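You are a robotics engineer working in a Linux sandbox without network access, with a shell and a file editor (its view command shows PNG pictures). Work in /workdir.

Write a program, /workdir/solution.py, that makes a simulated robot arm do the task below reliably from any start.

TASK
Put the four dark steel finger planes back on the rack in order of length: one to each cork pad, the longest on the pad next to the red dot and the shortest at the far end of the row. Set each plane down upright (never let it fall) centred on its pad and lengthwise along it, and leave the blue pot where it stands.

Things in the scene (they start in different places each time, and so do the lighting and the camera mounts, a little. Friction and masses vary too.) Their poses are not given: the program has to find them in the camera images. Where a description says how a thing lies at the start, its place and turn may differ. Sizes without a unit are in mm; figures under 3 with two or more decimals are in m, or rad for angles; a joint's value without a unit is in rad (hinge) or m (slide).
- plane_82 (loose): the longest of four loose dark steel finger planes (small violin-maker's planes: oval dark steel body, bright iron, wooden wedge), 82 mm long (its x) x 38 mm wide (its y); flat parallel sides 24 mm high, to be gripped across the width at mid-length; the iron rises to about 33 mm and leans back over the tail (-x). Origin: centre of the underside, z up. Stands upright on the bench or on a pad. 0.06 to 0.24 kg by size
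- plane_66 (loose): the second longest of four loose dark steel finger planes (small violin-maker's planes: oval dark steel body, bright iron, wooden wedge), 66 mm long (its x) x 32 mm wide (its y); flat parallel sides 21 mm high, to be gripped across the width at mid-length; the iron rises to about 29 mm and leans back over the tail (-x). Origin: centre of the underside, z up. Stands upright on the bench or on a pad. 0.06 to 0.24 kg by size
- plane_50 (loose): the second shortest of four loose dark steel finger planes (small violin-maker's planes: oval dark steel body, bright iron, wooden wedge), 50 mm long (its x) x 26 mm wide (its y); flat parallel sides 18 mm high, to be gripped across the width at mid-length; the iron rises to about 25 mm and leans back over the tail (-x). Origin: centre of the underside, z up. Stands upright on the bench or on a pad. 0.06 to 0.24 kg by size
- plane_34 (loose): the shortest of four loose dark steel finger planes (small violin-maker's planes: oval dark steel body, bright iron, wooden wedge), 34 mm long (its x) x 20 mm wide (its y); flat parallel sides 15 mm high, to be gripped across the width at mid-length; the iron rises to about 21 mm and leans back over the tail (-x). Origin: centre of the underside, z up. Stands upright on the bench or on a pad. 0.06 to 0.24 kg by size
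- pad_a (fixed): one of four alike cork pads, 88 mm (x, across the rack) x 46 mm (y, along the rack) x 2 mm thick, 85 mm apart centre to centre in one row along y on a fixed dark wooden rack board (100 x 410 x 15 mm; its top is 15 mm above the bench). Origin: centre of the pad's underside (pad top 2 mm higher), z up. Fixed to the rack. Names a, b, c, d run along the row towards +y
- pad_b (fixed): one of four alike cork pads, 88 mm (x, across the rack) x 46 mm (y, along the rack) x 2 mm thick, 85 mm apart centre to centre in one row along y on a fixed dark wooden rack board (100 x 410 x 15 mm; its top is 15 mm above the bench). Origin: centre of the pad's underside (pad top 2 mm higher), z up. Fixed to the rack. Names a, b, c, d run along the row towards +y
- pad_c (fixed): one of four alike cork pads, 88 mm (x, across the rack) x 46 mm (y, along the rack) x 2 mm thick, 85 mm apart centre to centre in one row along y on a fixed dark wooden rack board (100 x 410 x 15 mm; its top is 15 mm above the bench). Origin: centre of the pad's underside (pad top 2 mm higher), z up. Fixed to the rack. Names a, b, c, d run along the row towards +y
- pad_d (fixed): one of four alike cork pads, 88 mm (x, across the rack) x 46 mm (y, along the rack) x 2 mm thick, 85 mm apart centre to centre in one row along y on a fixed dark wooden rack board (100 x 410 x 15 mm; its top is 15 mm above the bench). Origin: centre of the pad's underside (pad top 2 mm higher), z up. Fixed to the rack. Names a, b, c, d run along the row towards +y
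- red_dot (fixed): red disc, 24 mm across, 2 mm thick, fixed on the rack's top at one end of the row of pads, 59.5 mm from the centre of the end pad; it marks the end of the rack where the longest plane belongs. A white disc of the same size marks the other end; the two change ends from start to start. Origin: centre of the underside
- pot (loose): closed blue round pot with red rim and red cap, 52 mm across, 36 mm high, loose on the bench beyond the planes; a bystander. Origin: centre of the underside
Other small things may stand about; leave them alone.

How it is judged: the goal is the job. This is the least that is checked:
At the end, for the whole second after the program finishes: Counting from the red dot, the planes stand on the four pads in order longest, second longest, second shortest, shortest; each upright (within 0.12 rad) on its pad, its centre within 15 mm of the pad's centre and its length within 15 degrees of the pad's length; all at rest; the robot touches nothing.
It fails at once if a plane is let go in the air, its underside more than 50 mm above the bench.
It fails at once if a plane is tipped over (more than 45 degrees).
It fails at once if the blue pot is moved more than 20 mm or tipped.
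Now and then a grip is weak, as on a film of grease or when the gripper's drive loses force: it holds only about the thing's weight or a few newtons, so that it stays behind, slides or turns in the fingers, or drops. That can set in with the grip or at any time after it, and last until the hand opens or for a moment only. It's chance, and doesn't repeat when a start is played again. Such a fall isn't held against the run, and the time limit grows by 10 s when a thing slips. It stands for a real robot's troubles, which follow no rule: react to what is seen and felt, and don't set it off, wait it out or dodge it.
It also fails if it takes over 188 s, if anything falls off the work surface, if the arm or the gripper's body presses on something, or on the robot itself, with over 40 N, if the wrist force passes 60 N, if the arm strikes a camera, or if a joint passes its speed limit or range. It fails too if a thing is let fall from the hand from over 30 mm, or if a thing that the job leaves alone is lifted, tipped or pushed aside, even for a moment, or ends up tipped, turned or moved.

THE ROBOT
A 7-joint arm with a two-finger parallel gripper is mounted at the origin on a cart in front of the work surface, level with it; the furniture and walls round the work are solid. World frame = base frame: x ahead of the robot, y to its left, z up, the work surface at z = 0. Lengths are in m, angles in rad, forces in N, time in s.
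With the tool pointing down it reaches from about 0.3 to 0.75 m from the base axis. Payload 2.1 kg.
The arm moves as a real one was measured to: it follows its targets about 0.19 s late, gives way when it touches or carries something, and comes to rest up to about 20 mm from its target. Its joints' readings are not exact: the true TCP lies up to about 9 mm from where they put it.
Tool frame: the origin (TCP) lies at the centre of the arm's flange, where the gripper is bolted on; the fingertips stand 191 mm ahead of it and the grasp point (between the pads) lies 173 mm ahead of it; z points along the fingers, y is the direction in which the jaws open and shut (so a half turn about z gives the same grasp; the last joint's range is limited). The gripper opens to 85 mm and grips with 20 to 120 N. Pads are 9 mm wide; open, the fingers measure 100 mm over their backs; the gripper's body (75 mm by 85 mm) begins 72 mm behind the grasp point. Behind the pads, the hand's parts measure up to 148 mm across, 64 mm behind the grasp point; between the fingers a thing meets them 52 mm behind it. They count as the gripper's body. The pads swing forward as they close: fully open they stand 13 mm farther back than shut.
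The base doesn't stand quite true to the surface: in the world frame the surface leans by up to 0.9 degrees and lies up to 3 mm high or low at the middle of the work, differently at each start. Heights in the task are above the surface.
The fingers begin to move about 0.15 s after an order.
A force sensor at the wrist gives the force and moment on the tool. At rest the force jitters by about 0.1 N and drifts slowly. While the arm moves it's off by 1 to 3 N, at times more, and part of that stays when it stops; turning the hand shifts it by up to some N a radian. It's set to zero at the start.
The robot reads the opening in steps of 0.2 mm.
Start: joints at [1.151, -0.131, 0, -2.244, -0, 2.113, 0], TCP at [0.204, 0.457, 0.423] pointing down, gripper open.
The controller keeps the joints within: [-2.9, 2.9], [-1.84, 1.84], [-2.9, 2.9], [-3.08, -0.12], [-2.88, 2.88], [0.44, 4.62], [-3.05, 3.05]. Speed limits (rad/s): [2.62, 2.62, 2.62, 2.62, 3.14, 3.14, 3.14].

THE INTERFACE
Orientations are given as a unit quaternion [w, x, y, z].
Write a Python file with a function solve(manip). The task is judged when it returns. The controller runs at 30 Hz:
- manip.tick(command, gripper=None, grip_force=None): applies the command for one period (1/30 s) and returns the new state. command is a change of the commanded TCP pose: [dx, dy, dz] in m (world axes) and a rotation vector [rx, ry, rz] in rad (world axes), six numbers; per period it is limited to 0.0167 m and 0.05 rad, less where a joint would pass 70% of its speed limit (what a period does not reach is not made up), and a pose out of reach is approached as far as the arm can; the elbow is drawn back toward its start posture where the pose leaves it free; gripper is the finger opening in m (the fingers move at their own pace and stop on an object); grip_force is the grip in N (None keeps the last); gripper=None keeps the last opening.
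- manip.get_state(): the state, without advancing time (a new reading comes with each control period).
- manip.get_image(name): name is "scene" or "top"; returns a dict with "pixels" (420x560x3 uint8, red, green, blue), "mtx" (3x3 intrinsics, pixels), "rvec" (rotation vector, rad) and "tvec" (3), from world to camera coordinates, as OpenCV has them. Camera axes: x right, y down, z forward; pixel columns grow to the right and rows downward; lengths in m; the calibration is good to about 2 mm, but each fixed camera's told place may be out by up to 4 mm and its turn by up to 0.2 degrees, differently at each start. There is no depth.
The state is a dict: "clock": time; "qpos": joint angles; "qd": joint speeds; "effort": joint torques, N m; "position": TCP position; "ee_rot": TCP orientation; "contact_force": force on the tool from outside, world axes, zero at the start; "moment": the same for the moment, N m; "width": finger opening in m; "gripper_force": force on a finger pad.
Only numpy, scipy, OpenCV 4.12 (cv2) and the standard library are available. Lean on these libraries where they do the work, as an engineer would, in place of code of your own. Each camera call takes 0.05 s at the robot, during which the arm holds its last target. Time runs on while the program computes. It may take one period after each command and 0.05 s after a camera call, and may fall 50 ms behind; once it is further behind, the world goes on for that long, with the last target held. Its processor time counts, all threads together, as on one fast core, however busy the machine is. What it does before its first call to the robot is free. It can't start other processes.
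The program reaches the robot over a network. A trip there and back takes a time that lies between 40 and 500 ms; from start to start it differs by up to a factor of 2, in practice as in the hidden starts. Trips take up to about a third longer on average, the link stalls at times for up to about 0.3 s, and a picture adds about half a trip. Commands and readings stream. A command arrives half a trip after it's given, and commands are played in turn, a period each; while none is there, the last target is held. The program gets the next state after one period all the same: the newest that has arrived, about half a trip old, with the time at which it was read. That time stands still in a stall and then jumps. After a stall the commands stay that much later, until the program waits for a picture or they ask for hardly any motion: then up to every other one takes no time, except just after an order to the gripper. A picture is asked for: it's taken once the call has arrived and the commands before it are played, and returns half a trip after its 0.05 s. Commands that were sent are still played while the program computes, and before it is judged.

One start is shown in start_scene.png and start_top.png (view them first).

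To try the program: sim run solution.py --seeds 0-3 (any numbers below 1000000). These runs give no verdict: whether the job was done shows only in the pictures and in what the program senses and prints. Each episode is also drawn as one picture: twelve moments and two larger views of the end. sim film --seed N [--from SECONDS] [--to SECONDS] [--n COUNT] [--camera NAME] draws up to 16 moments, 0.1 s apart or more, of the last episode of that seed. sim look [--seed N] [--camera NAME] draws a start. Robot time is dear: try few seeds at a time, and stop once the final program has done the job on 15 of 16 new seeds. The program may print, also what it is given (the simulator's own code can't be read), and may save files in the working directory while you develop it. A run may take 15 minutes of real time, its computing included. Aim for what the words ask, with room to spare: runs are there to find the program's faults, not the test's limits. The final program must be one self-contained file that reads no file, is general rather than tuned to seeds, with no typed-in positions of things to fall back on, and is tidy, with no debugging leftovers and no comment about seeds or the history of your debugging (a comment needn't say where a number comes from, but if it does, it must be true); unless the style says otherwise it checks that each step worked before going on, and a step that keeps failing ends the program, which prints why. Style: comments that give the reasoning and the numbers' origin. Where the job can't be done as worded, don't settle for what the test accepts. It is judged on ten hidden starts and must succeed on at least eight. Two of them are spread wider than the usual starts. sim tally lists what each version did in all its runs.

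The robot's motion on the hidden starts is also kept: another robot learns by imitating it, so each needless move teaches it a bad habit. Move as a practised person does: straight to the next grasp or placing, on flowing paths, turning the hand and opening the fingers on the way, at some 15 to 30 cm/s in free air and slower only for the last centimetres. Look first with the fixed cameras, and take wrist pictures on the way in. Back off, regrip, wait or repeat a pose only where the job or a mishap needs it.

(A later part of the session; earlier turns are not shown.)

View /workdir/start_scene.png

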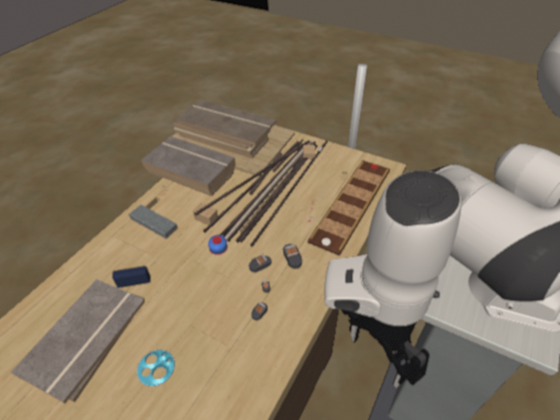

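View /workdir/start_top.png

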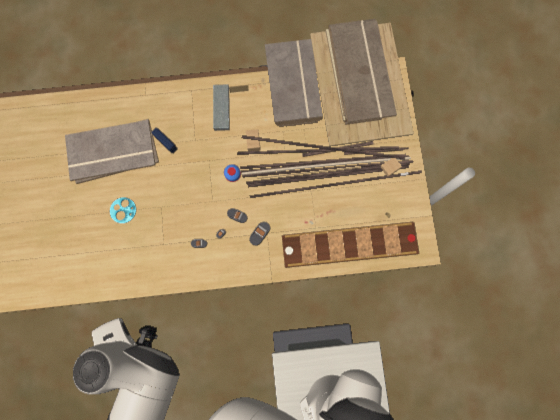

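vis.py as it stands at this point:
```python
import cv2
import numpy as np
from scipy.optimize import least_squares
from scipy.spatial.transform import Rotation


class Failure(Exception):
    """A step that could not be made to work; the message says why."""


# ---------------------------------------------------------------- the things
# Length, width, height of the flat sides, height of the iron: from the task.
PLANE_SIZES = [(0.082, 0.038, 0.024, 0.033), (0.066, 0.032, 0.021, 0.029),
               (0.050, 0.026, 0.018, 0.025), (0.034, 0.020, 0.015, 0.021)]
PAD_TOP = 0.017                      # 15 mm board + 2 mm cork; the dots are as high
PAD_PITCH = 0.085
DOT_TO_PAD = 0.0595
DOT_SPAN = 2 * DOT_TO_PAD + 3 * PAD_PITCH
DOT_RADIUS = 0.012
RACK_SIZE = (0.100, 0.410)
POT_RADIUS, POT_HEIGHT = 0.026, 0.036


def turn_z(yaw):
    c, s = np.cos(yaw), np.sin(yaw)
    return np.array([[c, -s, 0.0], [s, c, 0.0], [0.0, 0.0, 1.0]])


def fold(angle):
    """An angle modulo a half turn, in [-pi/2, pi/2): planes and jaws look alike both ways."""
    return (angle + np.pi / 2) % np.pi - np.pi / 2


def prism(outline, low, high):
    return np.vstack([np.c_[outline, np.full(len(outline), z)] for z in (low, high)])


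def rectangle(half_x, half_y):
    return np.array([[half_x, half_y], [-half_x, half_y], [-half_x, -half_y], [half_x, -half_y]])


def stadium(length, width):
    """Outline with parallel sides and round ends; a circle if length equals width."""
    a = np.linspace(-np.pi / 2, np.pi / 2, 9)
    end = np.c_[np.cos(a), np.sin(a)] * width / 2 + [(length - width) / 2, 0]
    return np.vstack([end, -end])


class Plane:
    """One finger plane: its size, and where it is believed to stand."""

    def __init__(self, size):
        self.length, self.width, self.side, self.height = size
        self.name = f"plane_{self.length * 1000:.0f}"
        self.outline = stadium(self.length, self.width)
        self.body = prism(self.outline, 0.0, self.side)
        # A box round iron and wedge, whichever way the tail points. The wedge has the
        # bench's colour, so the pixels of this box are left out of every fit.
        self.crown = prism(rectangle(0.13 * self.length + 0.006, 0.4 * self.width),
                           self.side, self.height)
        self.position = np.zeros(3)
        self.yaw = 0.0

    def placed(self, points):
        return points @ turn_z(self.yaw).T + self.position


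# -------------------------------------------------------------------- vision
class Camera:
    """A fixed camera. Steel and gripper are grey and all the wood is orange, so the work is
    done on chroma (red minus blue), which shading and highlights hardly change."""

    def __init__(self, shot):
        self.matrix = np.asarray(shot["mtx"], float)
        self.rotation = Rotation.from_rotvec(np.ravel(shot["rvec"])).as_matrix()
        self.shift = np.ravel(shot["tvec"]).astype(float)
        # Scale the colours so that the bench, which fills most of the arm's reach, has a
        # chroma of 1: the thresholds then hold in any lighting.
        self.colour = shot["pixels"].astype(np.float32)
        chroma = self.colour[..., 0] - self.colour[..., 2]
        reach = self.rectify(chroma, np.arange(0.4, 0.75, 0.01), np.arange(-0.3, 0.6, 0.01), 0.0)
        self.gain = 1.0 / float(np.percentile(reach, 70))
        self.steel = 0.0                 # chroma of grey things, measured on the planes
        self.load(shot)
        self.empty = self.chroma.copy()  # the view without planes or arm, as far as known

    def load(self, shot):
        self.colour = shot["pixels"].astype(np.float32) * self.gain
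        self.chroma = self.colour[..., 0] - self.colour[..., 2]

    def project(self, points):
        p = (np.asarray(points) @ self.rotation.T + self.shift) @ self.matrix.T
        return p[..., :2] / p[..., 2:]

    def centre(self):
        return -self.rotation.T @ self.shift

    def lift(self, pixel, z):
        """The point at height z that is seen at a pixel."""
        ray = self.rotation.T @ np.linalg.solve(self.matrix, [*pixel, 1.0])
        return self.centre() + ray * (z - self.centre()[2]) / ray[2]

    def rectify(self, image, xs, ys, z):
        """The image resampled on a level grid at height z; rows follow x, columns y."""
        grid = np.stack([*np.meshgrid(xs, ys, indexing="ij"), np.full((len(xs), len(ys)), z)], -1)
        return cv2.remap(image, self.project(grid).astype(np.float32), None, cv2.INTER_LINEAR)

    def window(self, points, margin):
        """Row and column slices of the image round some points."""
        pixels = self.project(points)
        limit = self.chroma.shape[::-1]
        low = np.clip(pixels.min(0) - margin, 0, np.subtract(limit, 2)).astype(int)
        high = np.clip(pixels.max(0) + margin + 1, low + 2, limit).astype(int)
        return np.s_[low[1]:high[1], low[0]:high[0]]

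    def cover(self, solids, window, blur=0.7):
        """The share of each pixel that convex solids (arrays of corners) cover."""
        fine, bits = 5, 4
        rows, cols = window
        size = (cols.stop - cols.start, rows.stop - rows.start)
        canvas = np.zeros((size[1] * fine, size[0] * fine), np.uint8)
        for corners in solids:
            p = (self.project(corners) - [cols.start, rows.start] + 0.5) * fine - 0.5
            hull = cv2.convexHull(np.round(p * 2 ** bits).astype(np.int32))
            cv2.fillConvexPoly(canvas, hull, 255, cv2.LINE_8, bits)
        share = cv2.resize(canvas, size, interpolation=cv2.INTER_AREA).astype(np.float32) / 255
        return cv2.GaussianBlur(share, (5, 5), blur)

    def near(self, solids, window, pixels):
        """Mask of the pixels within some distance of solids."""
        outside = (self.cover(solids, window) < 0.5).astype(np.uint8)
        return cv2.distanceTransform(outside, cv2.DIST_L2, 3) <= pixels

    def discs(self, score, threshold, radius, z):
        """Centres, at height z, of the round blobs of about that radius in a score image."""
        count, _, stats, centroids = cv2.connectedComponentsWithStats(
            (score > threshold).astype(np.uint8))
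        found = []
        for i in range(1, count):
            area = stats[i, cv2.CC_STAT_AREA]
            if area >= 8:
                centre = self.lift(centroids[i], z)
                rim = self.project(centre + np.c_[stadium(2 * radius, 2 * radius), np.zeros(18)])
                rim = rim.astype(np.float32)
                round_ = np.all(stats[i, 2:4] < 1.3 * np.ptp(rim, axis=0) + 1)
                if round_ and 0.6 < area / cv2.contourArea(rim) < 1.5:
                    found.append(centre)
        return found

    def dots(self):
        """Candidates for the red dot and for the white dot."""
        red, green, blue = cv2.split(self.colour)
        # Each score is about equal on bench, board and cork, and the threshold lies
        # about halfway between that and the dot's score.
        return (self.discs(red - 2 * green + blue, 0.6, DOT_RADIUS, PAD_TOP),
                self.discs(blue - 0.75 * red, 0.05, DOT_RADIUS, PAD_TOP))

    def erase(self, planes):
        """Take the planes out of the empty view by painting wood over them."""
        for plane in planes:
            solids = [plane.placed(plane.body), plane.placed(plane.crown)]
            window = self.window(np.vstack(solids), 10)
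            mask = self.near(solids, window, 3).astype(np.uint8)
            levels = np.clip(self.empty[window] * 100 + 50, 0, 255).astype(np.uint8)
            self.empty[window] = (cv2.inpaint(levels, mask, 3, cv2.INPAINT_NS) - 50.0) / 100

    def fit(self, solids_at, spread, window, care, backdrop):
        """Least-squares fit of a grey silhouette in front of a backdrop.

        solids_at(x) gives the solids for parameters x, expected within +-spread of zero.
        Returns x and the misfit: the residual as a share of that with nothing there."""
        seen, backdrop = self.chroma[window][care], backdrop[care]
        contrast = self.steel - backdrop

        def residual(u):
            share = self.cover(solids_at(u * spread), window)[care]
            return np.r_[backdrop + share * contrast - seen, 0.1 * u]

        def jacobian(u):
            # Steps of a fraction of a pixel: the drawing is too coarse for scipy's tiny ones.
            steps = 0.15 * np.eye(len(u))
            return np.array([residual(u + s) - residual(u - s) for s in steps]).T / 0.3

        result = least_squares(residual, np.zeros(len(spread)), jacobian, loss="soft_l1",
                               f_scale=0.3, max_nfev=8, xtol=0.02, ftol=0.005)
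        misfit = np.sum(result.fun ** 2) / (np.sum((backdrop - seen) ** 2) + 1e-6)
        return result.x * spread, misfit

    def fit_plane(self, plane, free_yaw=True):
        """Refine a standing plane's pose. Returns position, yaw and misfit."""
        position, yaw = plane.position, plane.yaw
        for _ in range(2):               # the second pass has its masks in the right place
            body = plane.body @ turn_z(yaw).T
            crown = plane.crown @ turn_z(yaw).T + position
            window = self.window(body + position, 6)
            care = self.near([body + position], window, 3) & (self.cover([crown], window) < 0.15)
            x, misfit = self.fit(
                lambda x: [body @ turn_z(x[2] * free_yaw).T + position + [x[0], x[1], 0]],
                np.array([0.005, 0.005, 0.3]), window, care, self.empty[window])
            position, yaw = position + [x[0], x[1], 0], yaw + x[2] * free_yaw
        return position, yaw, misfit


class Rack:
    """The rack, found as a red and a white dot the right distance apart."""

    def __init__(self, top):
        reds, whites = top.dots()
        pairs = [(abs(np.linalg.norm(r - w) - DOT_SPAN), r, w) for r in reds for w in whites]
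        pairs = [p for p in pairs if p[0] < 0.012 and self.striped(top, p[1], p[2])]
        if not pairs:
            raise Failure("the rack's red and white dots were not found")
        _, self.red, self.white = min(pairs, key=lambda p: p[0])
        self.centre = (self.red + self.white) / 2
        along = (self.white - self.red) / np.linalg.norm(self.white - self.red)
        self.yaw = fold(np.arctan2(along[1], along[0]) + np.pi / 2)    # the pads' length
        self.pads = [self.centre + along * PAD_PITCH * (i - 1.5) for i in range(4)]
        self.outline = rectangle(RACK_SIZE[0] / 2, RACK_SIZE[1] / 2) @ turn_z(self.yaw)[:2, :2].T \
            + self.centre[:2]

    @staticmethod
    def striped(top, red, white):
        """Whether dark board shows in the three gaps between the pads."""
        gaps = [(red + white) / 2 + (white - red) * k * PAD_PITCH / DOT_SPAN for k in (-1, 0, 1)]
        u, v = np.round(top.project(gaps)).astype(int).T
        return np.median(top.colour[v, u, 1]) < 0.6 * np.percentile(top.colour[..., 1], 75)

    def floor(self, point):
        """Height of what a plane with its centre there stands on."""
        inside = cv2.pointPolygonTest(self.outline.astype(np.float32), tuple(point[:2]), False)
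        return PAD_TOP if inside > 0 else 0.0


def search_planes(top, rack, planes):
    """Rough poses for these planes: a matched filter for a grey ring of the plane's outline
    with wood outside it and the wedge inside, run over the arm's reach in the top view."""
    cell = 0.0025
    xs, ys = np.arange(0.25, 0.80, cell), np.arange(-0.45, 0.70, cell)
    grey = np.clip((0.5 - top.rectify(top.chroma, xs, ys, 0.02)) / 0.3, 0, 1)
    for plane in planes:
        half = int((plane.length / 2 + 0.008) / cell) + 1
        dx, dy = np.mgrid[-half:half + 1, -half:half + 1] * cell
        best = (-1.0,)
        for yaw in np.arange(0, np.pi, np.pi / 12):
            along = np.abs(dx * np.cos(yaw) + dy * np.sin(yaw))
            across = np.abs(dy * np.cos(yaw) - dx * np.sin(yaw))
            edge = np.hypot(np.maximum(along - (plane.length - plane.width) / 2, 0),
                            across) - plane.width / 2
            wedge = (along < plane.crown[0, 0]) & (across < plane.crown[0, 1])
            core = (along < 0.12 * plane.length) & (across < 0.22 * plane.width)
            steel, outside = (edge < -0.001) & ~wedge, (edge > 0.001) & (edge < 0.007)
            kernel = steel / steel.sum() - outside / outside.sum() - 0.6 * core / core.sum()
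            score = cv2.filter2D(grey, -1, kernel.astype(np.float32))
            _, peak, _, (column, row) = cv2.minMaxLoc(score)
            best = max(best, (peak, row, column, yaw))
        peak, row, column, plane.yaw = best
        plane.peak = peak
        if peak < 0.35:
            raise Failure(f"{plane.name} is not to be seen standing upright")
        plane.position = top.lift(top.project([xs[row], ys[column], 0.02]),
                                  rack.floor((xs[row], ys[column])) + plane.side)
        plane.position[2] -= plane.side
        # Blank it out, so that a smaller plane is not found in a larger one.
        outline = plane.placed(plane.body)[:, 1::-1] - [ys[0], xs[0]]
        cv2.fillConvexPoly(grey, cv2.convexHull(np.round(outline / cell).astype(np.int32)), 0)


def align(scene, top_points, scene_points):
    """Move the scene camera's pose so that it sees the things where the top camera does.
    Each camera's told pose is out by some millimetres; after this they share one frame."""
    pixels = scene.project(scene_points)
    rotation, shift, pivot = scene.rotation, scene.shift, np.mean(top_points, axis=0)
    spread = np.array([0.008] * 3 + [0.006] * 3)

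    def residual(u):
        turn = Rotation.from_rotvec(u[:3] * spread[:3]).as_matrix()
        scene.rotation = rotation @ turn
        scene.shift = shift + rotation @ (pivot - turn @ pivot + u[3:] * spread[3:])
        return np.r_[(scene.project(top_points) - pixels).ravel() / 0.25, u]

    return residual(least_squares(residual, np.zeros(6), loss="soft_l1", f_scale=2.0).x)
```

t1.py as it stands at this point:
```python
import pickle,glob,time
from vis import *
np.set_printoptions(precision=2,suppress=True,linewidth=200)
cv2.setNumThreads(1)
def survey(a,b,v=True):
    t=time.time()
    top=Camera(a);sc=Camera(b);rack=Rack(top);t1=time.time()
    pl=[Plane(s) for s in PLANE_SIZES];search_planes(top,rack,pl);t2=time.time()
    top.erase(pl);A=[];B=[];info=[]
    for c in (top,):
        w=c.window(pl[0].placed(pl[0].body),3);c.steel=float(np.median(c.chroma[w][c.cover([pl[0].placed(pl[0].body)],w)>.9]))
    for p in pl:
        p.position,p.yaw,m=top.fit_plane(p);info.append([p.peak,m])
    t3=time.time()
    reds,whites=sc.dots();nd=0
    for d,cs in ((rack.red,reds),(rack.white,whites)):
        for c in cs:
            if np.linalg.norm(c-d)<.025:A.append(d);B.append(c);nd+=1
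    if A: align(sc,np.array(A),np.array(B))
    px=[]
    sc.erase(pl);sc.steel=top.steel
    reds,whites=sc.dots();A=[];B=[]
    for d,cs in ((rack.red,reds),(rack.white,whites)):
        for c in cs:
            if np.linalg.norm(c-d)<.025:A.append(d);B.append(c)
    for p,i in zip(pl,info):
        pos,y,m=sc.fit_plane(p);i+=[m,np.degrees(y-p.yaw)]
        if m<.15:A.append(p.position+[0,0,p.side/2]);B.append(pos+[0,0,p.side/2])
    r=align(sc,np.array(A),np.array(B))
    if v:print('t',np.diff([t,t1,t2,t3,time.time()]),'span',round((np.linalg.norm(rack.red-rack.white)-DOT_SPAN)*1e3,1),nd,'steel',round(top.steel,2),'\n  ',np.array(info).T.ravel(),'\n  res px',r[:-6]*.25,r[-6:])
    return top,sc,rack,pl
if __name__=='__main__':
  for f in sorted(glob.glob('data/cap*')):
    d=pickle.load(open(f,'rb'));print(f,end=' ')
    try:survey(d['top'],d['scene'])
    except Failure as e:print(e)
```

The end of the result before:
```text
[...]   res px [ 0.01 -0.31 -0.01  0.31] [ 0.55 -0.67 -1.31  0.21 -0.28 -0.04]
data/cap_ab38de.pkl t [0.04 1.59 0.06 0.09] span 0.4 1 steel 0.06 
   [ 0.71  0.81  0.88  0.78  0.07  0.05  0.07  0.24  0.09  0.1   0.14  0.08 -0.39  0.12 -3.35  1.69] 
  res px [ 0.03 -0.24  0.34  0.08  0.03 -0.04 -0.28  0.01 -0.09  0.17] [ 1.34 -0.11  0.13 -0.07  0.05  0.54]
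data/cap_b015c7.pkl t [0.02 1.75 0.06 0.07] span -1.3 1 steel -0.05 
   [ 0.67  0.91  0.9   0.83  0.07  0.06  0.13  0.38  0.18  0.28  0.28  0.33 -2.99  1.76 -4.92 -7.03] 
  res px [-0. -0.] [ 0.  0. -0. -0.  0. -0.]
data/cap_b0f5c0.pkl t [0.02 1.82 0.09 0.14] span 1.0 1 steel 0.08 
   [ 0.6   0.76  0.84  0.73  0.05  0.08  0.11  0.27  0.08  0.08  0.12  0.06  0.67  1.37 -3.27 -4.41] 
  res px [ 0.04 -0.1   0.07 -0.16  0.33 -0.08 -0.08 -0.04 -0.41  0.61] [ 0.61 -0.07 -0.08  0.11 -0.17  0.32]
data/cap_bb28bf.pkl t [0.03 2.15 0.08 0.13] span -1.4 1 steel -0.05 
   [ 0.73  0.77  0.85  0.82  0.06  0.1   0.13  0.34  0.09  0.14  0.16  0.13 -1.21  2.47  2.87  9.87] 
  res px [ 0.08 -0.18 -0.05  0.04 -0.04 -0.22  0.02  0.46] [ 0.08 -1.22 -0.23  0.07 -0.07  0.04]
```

```bash
cd /workdir; cat > t2.py <<'E'
from t1 import *
rows=[]
for f in sorted(glob.glob('data/cap*'))[:12]:
    d=pickle.load(open(f,'rb'));top,sc,rack,pl=survey(d['top'],d['scene'],False);r=[]
    for c in (top,sc):
      for p in (pl[0],pl[3]):
        u=c.project(p.position+[0,0,.01]).astype(int);w=np.s_[u[1]-19:u[1]+20,u[0]-19:u[0]+20]
        a=c.cover([p.placed(p.body)],w);m=c.empty[w]*(1-a)+a*c.steel
        r+=[c.colour[w][...,::-1]/c.gain,np.dstack([c.empty[w]*150+30]*3),np.dstack([(c.chroma[w]-m)*200+128]*3)]
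    rows.append(np.clip(np.hstack(r),0,255).astype('uint8'))
cv2.imwrite('m.png',cv2.resize(np.vstack(rows),None,fx=4,fy=4,interpolation=0))
g=np.random.rand(220,460).astype('f');k=np.random.rand(41,41).astype('f')
for fn in (lambda:cv2.filter2D(g,-1,k),lambda:cv2.matchTemplate(g,k,cv2.TM_CCORR),lambda:cv2.dft(g)):
    t=time.time()
    for i in range(10):fn()
    print((time.time()-t)*100)
E
python3 t2.py
```

View /workdir/m.png

```text
37.3875617980957
1.191258430480957
0.9905576705932617
```

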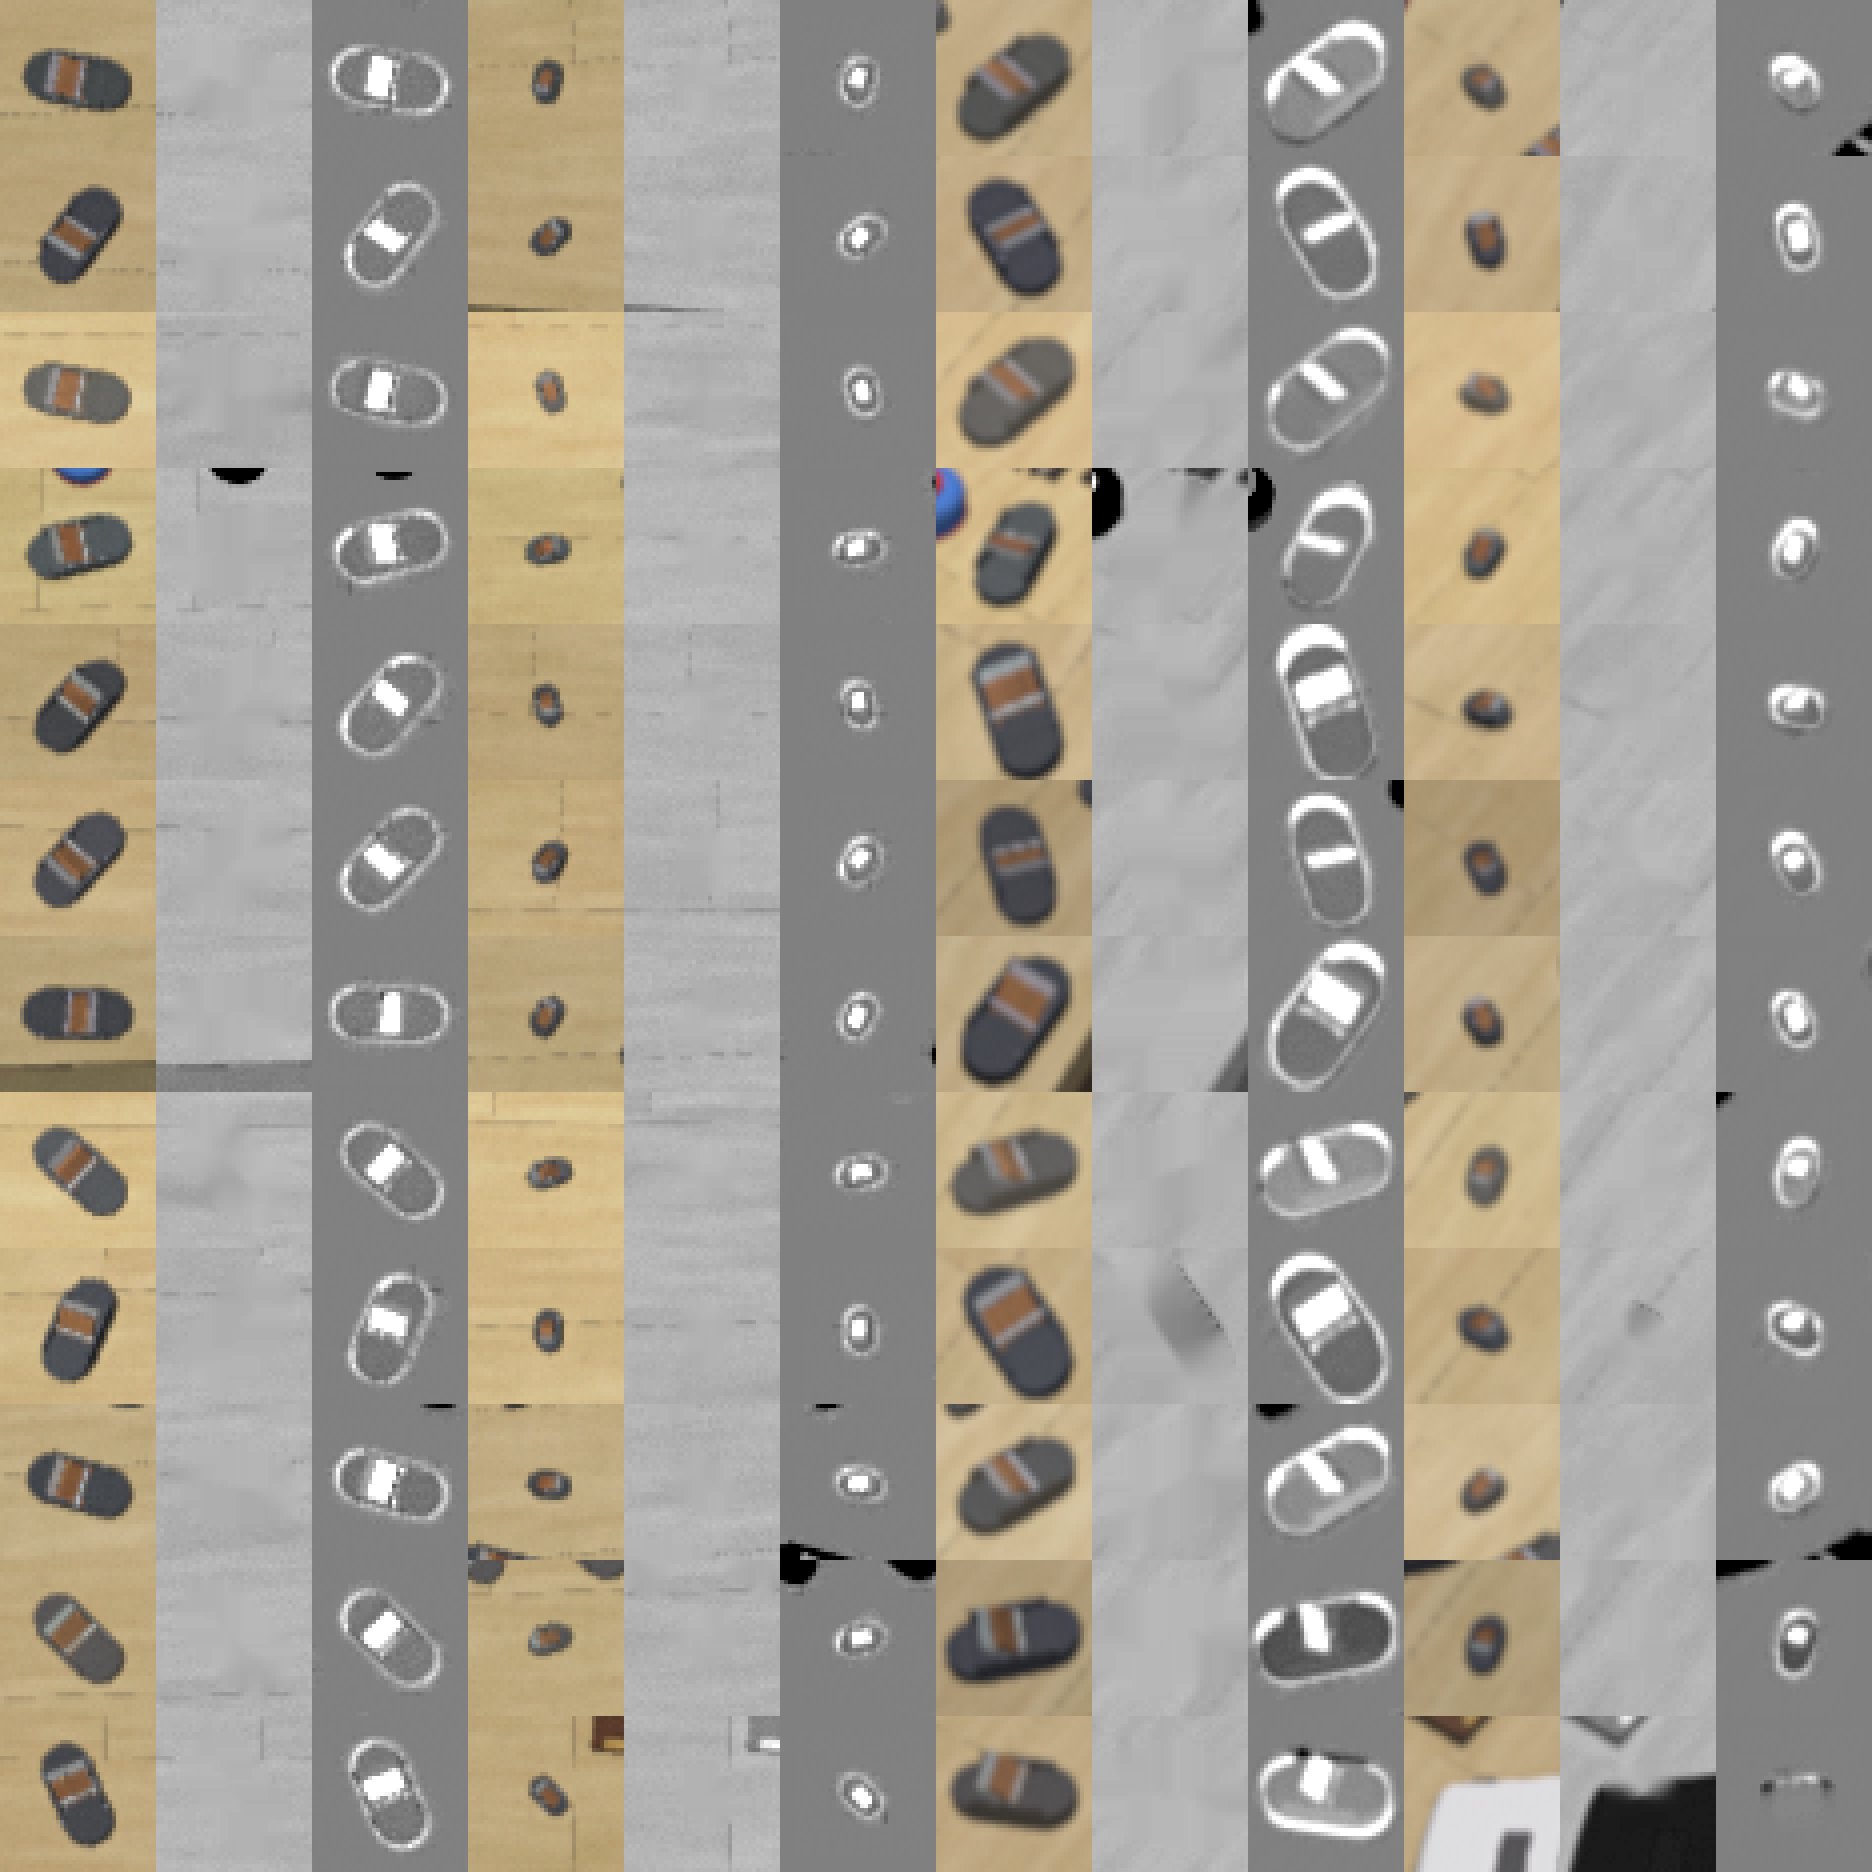

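```bash
cd /workdir; python3 - <<'E'
s=open('vis.py').read()
s=s.replace("""            score = cv2.filter2D(grey, -1, kernel.astype(np.float32))
            _, peak, _, (column, row) = cv2.minMaxLoc(score)
            best = max(best, (peak, row, column, yaw))""","""            score = cv2.matchTemplate(grey, kernel.astype(np.float32), cv2.TM_CCORR)
            _, peak, _, (column, row) = cv2.minMaxLoc(score)
            best = max(best, (peak, row + half, column + half, yaw))""")
open('vis.py','w').write(s)
E
cat > t3.py <<'E'
from t1 import *
from scipy.optimize import minimize
D=[]
for f in sorted(glob.glob('data/cap*')):
    d=pickle.load(open(f,'rb'));D.append(survey(d['top'],d['scene'],False));print([len(x) for x in D[-1][1].dots()],end='')
print()
for ci in (0,1):
  for pi in range(4):
    out=[]
    for dd in D:
        c=dd[ci];p=dd[3][pi];w=c.window(p.placed(p.body),6)
        care=c.near([p.placed(p.body)],w,3)&(c.cover([p.placed(p.crown)],w)<.15)
        def res(x):
            R=turn_z(p.yaw+x[2]*.1);t=p.position+[x[0]*.002,x[1]*.002,0]
            L=p.length+x[6]*.002
            sol=[prism(stadium(L,p.width),0,p.side*(x[3]*.2 if ci else .6))@R.T+t,prism(rectangle((p.length-p.width)/2,p.width/2),0,p.side)@R.T+t]
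            a=c.cover(sol,w,x[7]*.3)**(x[4])
            return np.r_[(c.empty[w]*(1-a)+a*x[5]*.1-c.chroma[w])[care],.02*(x-x0)]
        x0=np.array([0,0,0,3,1.5,0,0,2.])
        J=lambda x:np.array([res(x+s)-res(x-s) for s in .2*np.eye(8)]).T/.4
        r=least_squares(res,x0,J,max_nfev=15);out.append(np.r_[r.x[3]*.2,r.x[4],r.x[5]*.1,r.x[6]*2,r.x[7]*.3,np.std(r.fun)])
    print(ci,pi,'f gamma steel dL blur rms',np.median(out,0),np.std(out,0))
E
python3 t3.py
```

```text
[1, 3][1, 2][1, 3][1, 2][1, 2][1, 1][1, 5][1, 4][1, 3][1, 3][1, 4][1, 2][1, 3][1, 5]
0 0 f gamma steel dL blur rms [ 0.6   1.78 -0.09 -0.33  0.63  0.04] [0.   0.12 0.06 0.58 0.04 0.  ]
0 1 f gamma steel dL blur rms [ 0.6   1.77 -0.09 -0.6   0.61  0.04] [0.   0.15 0.07 0.66 0.02 0.  ]
0 2 f gamma steel dL blur rms [ 0.6   1.95 -0.11 -0.04  0.64  0.04] [0.   0.18 0.07 0.56 0.04 0.  ]
0 3 f gamma steel dL blur rms [ 0.6   2.01 -0.13  0.33  0.64  0.03] [0.   0.3  0.08 0.55 0.05 0.  ]
1 0 f gamma steel dL blur rms [ 0.58  1.83 -0.11  0.05  1.1   0.04] [0.06 0.26 0.1  0.66 0.08 0.01]
/workdir/t3.py:17: RuntimeWarning: divide by zero encountered in power
  a=c.cover(sol,w,x[7]*.3)**(x[4])
/workdir/t3.py:18: RuntimeWarning: invalid value encountered in multiply
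  return np.r_[(c.empty[w]*(1-a)+a*x[5]*.1-c.chroma[w])[care],.02*(x-x0)]
/workdir/t3.py:18: RuntimeWarning: invalid value encountered in add
  return np.r_[(c.empty[w]*(1-a)+a*x[5]*.1-c.chroma[w])[care],.02*(x-x0)]
scipy/optimize/_lsq/common.py:595: RuntimeWarning: invalid value encountered in dot
  return J.T.dot(f)
Traceback (most recent call last):
  File "/workdir/t3.py", line 21, in <module>
    r=least_squares(res,x0,J,max_nfev=15);out.append(np.r_[r.x[3]*.2,r.x[4],r.x[5]*.1,r.x[6]*2,r.x[7]*.3,np.std(r.fun)])
ValueError: array must not contain infs or NaNs
```

```bash
cd /workdir; python3 - <<'E'
s=open('vis.py').read()
s=s.replace("""        self.body = prism(self.outline, 0.0, self.side)
""","""        # The round ends are lower than the flat sides: 0.6 of them, by a fit to pictures.
        self.body = [prism(self.outline, 0.0, 0.6 * self.side),
                     prism(rectangle((self.length - self.width) / 2, self.width / 2),
                           0.0, self.side)]
""")
s=s.replace("""    def placed(self, points):
        return points @ turn_z(self.yaw).T + self.position
""","""    def solids(self):
        \"\"\"Body and crown where the plane stands.\"\"\"
        return moved(self.body + [self.crown], self.position, turn_z(self.yaw))
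""")
s=s.replace("class Plane:",'''def moved(solids, position, rotation):
    return [corners @ rotation.T + position for corners in solids]


class Plane:''')
s=s.replace("def __init__(self, shot):\n","def __init__(self, shot, blur):\n        self.blur = blur\n")
s=s.replace("def cover(self, solids, window, blur=0.7):","def cover(self, solids, window):")
s=s.replace("        return cv2.GaussianBlur(share, (5, 5), blur)","""        # Bright wood bleeds into a dark thing's edge; the power is fitted to pictures.
        return cv2.GaussianBlur(share, (7, 7), self.blur) ** 1.85""")
s=s.replace("(self.cover(solids, window) < 0.5)","(self.cover(solids, window) < 0.25)")
s=s.replace("solids = [plane.placed(plane.body), plane.placed(plane.crown)]","solids = plane.solids()")
a=s.index("            body = plane.body @");b=s.index("            position, yaw = position + [x[0]")
s=s[:a]+"""            *body, crown = moved(plane.body + [plane.crown], position, turn_z(yaw))
            window = self.window(np.vstack(body), 6)
            care = self.near(body, window, 3) & (self.cover([crown], window) < 0.1)
            x, misfit = self.fit(
                lambda x: moved(plane.body, position + [x[0], x[1], 0],
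                                turn_z(yaw + x[2] * free_yaw)),
                np.array([0.005, 0.005, 0.3]), window, care, self.empty[window])
"""+s[b:]
s=s.replace("plane.placed(plane.body)[:, 1::-1]","plane.solids()[0][:, 1::-1]")
s=s.replace("    def erase(self",'''    def measure_steel(self, plane):
        """The light's tint gives grey things a little chroma; read it off a plane."""
        body = plane.solids()[:1]
        window = self.window(body[0], 3)
        self.steel = float(np.percentile(self.chroma[window][self.cover(body, window) > 0.5], 30))

    def erase(self''')
open('vis.py','w').write(s)
s=open('t1.py').read()
s=s.replace("Camera(a)","Camera(a,.62)").replace("Camera(b)","Camera(b,1.1)").replace("sc.steel=top.steel","sc.measure_steel(pl[0])")
a=s.index("    for c in (top,)");b=s.index("    for p in pl:\n        p.position")
s=s[:a]+"    top.measure_steel(pl[0])\n"+s[b:]
open('t1.py','w').write(s)
E
python3 t1.py
cat > t4.py <<'E'
from t1 import *
rows=[]
for f in sorted(glob.glob('data/cap*')):
    d=pickle.load(open(f,'rb'));top,sc,rack,pl=survey(d['top'],d['scene'],False);r=[];o=[]
    for c in (top,sc):
      R,G,B=cv2.split(c.colour)
      for p,S in ((rack.red,R-2*G+B),(rack.white,B-.75*R)):
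        u=c.project(p).round().astype(int);w=np.s_[u[1]-10:u[1]+11,u[0]-10:u[0]+11]
        o+=[S[u[1],u[0]],np.median(S[w])]
        r+=[c.colour[w][...,::-1]/c.gain,np.dstack([S[w]*100+100]*3)]
    print(np.array(o))
    rows.append(np.clip(np.hstack(r),0,255).astype('uint8'))
cv2.imwrite('m.png',cv2.resize(np.vstack(rows),None,fx=4,fy=4,interpolation=0))
E
python3 t4.py
```

View /workdir/m.png

```text
data/cap_1641ff.pkl t [0.02 0.06 0.05 0.08] span 0.2 1 steel -0.08 
   [0.7  0.9  0.88 0.77 0.01 0.01 0.01 0.02 0.01 0.01 0.02 0.01 0.41 1.62 2.92 4.34] 
  res px [ 0.01 -0.    0.    0.07 -0.21  0.09  0.09  0.03  0.07 -0.22] [ 0.22  1.02  0.73 -0.49  0.11  0.18]
data/cap_1766ad.pkl t [0.02 0.06 0.05 0.08] span 1.3 1 steel -0.11 
   [0.74 0.73 0.86 0.79 0.   0.01 0.01 0.01 0.   0.01 0.01 0.01 0.23 1.76 1.17 0.46] 
  res px [-0.05 -0.14  0.05  0.04  0.05 -0.23 -0.01  0.15 -0.04  0.15] [ 0.34  0.26  0.36  0.01 -0.07 -0.08]
data/cap_370c70.pkl t [0.02 0.06 0.05 0.07] span -0.1 1 steel 0.07 
   [ 0.69  0.81  0.85  0.76  0.01  0.01  0.01  0.02  0.01  0.01  0.02  0.01 -0.53 -0.88  0.1   5.03] 
  res px [-0.07 -0.06 -0.05  0.11  0.08 -0.03 -0.14  0.01  0.18 -0.05] [ 0.85  0.16 -0.03  0.17 -0.42  0.25]
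data/cap_397212.pkl t [0.02 0.06 0.05 0.07] span -1.2 1 steel -0.11 
   [ 0.71  0.8   0.89  0.81  0.01  0.01  0.01  0.01  0.    0.01  0.01  0.01 -0.02  2.62  2.99 -1.86] 
  res px [-0.04 -0.19  0.04 -0.05  0.07  0.08 -0.06  0.26 -0.02 -0.1 ] [ 0.8   0.51  0.24  0.13 -0.37 -0.34]
data/cap_4c5515.pkl t [0.02 0.06 0.05 0.07] span 0.1 1 steel -0.06 
   [ 0.67  0.94  0.89  0.74  0.01  0.01  0.01  0.02  0.01  0.    0.01  0.01  0.82 -1.98  1.85  2.46] 
  res px [ 0.04 -0.05  0.03 -0.23  0.03  0.11  0.07  0.08 -0.19  0.09] [ 0.04 -0.23  0.44 -0.3   0.    0.07]
data/cap_5bf9f3.pkl t [0.02 0.06 0.05 0.07] span -0.7 1 steel -0.09 
   [  0.7    0.86   0.88   0.74   0.     0.     0.01   0.01   0.     0.04   0.01   0.01  -0.43 -21.5   -2.74  -1.52] 
  res px [-0.14 -0.14 -0.17 -0.02  1.13  2.15 -0.28 -0.15  0.06 -0.2 ] [-0.12  1.25  0.1   0.03  0.01 -0.05]
data/cap_6376fc.pkl t [0.02 0.06 0.05 0.08] span -2.2 1 steel -0.1 
   [ 0.87  0.86  0.89  0.84  0.    0.01  0.01  0.01  0.01  0.01  0.01  0.03 -0.71  0.81  0.2   3.64] 
  res px [ 0.04 -0.29 -0.12 -0.04 -0.06  0.2  -0.02 -0.04  0.17  0.14] [ 1.13 -0.18  0.69  0.01 -0.41  0.01]
data/cap_7e1f0c.pkl t [0.02 0.06 0.05 0.08] span -0.4 1 steel -0.07 
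   [ 0.66  0.82  0.85  0.85  0.01  0.01  0.01  0.01  0.01  0.01  0.01  0.01  0.05  0.26  2.25 -4.18] 
  res px [ 0.12 -0.23 -0.22  0.17  0.1   0.12 -0.04  0.03  0.03 -0.11] [ 1.15 -0.01 -0.    0.2  -0.47 -0.13]
data/cap_7e69ce.pkl t [0.02 0.06 0.05 0.09] span -0.1 1 steel -0.1 
   [0.65 0.85 0.86 0.83 0.01 0.01 0.01 0.01 0.01 0.01 0.01 0.01 1.9  0.98 1.96 1.23] 
  res px [ 0.04 -0.14 -0.05 -0.11  0.03  0.16 -0.03  0.07  0.01  0.03] [ 1.68 -0.83  0.29  0.11 -1.02  0.17]
data/cap_a0a7d5.pkl t [0.02 0.06 0.05 0.08] span 0.1 1 steel -0.11 
   [ 0.65  0.88  0.85  0.79  0.01  0.01  0.01  0.02  0.01  0.01  0.01  0.02  0.15 -1.25  0.95 -0.86] 
  res px [-0.01 -0.26 -0.03  0.21 -0.05 -0.02  0.04  0.02  0.06  0.05] [ 0.68 -0.34 -0.01  0.13 -0.18  0.02]
data/cap_ab38de.pkl t [0.02 0.07 0.06 0.08] span 0.4 1 steel 0.05 
   [ 0.71  0.81  0.88  0.78  0.01  0.01  0.02  0.02  0.01  0.    0.01  0.01  1.84 -0.97  0.13 -4.1 ] 
  res px [ 0.07 -0.22  0.05  0.08 -0.02  0.03 -0.2   0.11  0.09 -0.03] [ 1.05  0.02 -0.09  0.18 -0.4  -0.2 ]
data/cap_b015c7.pkl t [0.01 0.06 0.06 0.07] span -1.3 1 steel -0.08 
   [  0.67   0.91   0.9    0.83   0.01   0.01   0.01   0.02   0.01   0.01   0.01   0.31   1.34  -0.93   1.16 -10.26] 
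  res px [ 0.09 -0.14 -0.02  0.14 -0.1  -0.05  0.04  0.05] [ 1.2  -0.55 -0.54  0.44 -0.65 -0.38]
data/cap_b0f5c0.pkl t [0.02 0.07 0.05 0.08] span 1.0 1 steel 0.05 
   [ 0.6   0.76  0.84  0.73  0.01  0.01  0.01  0.01  0.    0.01  0.01  0.02  2.8   0.18 -0.48  2.87] 
  res px [-0.01 -0.1  -0.   -0.17 -0.08  0.2   0.11 -0.05 -0.02  0.14] [ 0.91  0.29  0.04  0.04 -0.1   0.59]
data/cap_bb28bf.pkl t [0.02 0.06 0.05 0.07] span -1.4 1 steel -0.07 
   [ 0.73  0.77  0.85  0.82  0.01  0.01  0.01  0.02  0.    0.    0.01  0.01 -1.91 -0.63 -0.94 -1.32] 
  res px [ 0.12 -0.26 -0.02 -0.1  -0.01  0.04  0.    0.1  -0.09  0.23] [ 0.23 -0.56 -0.16  0.09 -0.17  0.01]
[ 1.68  0.21  0.87 -0.3   1.67  0.07  1.02 -0.25]
[ 1.52  0.21  0.88 -0.28  1.61  0.25  1.05 -0.22]
[ 1.31  0.16  0.74 -0.26  1.21 -0.01  0.7  -0.24]
[ 1.3   0.11  0.59 -0.24  1.28  0.16  0.56 -0.25]
[ 1.5   0.12  0.81 -0.28  1.74  0.16  0.96 -0.25]
[ 1.62  0.13  0.61 -0.28  1.63  0.04  0.72 -0.28]
[ 1.43  0.15  0.94 -0.26  1.58  0.18  1.1  -0.23]
[ 1.49  0.15  0.52 -0.28  1.19  0.1   0.8  -0.23]
[ 1.54  0.19  0.66 -0.31  1.77  0.11  0.79 -0.29]
[ 1.64  0.24  0.95 -0.31  1.5   0.21  1.04 -0.23]
[ 1.26  0.14  0.83 -0.31  1.77  0.28  1.05 -0.29]
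[ 1.63  0.2   0.82 -0.32  1.5   0.17  0.92 -0.21]
[ 1.1   0.05  0.86 -0.26  1.32 -0.04  0.92 -0.19]
[ 1.54  0.23  0.66 -0.31  1.63  0.23  0.75 -0.25]
```

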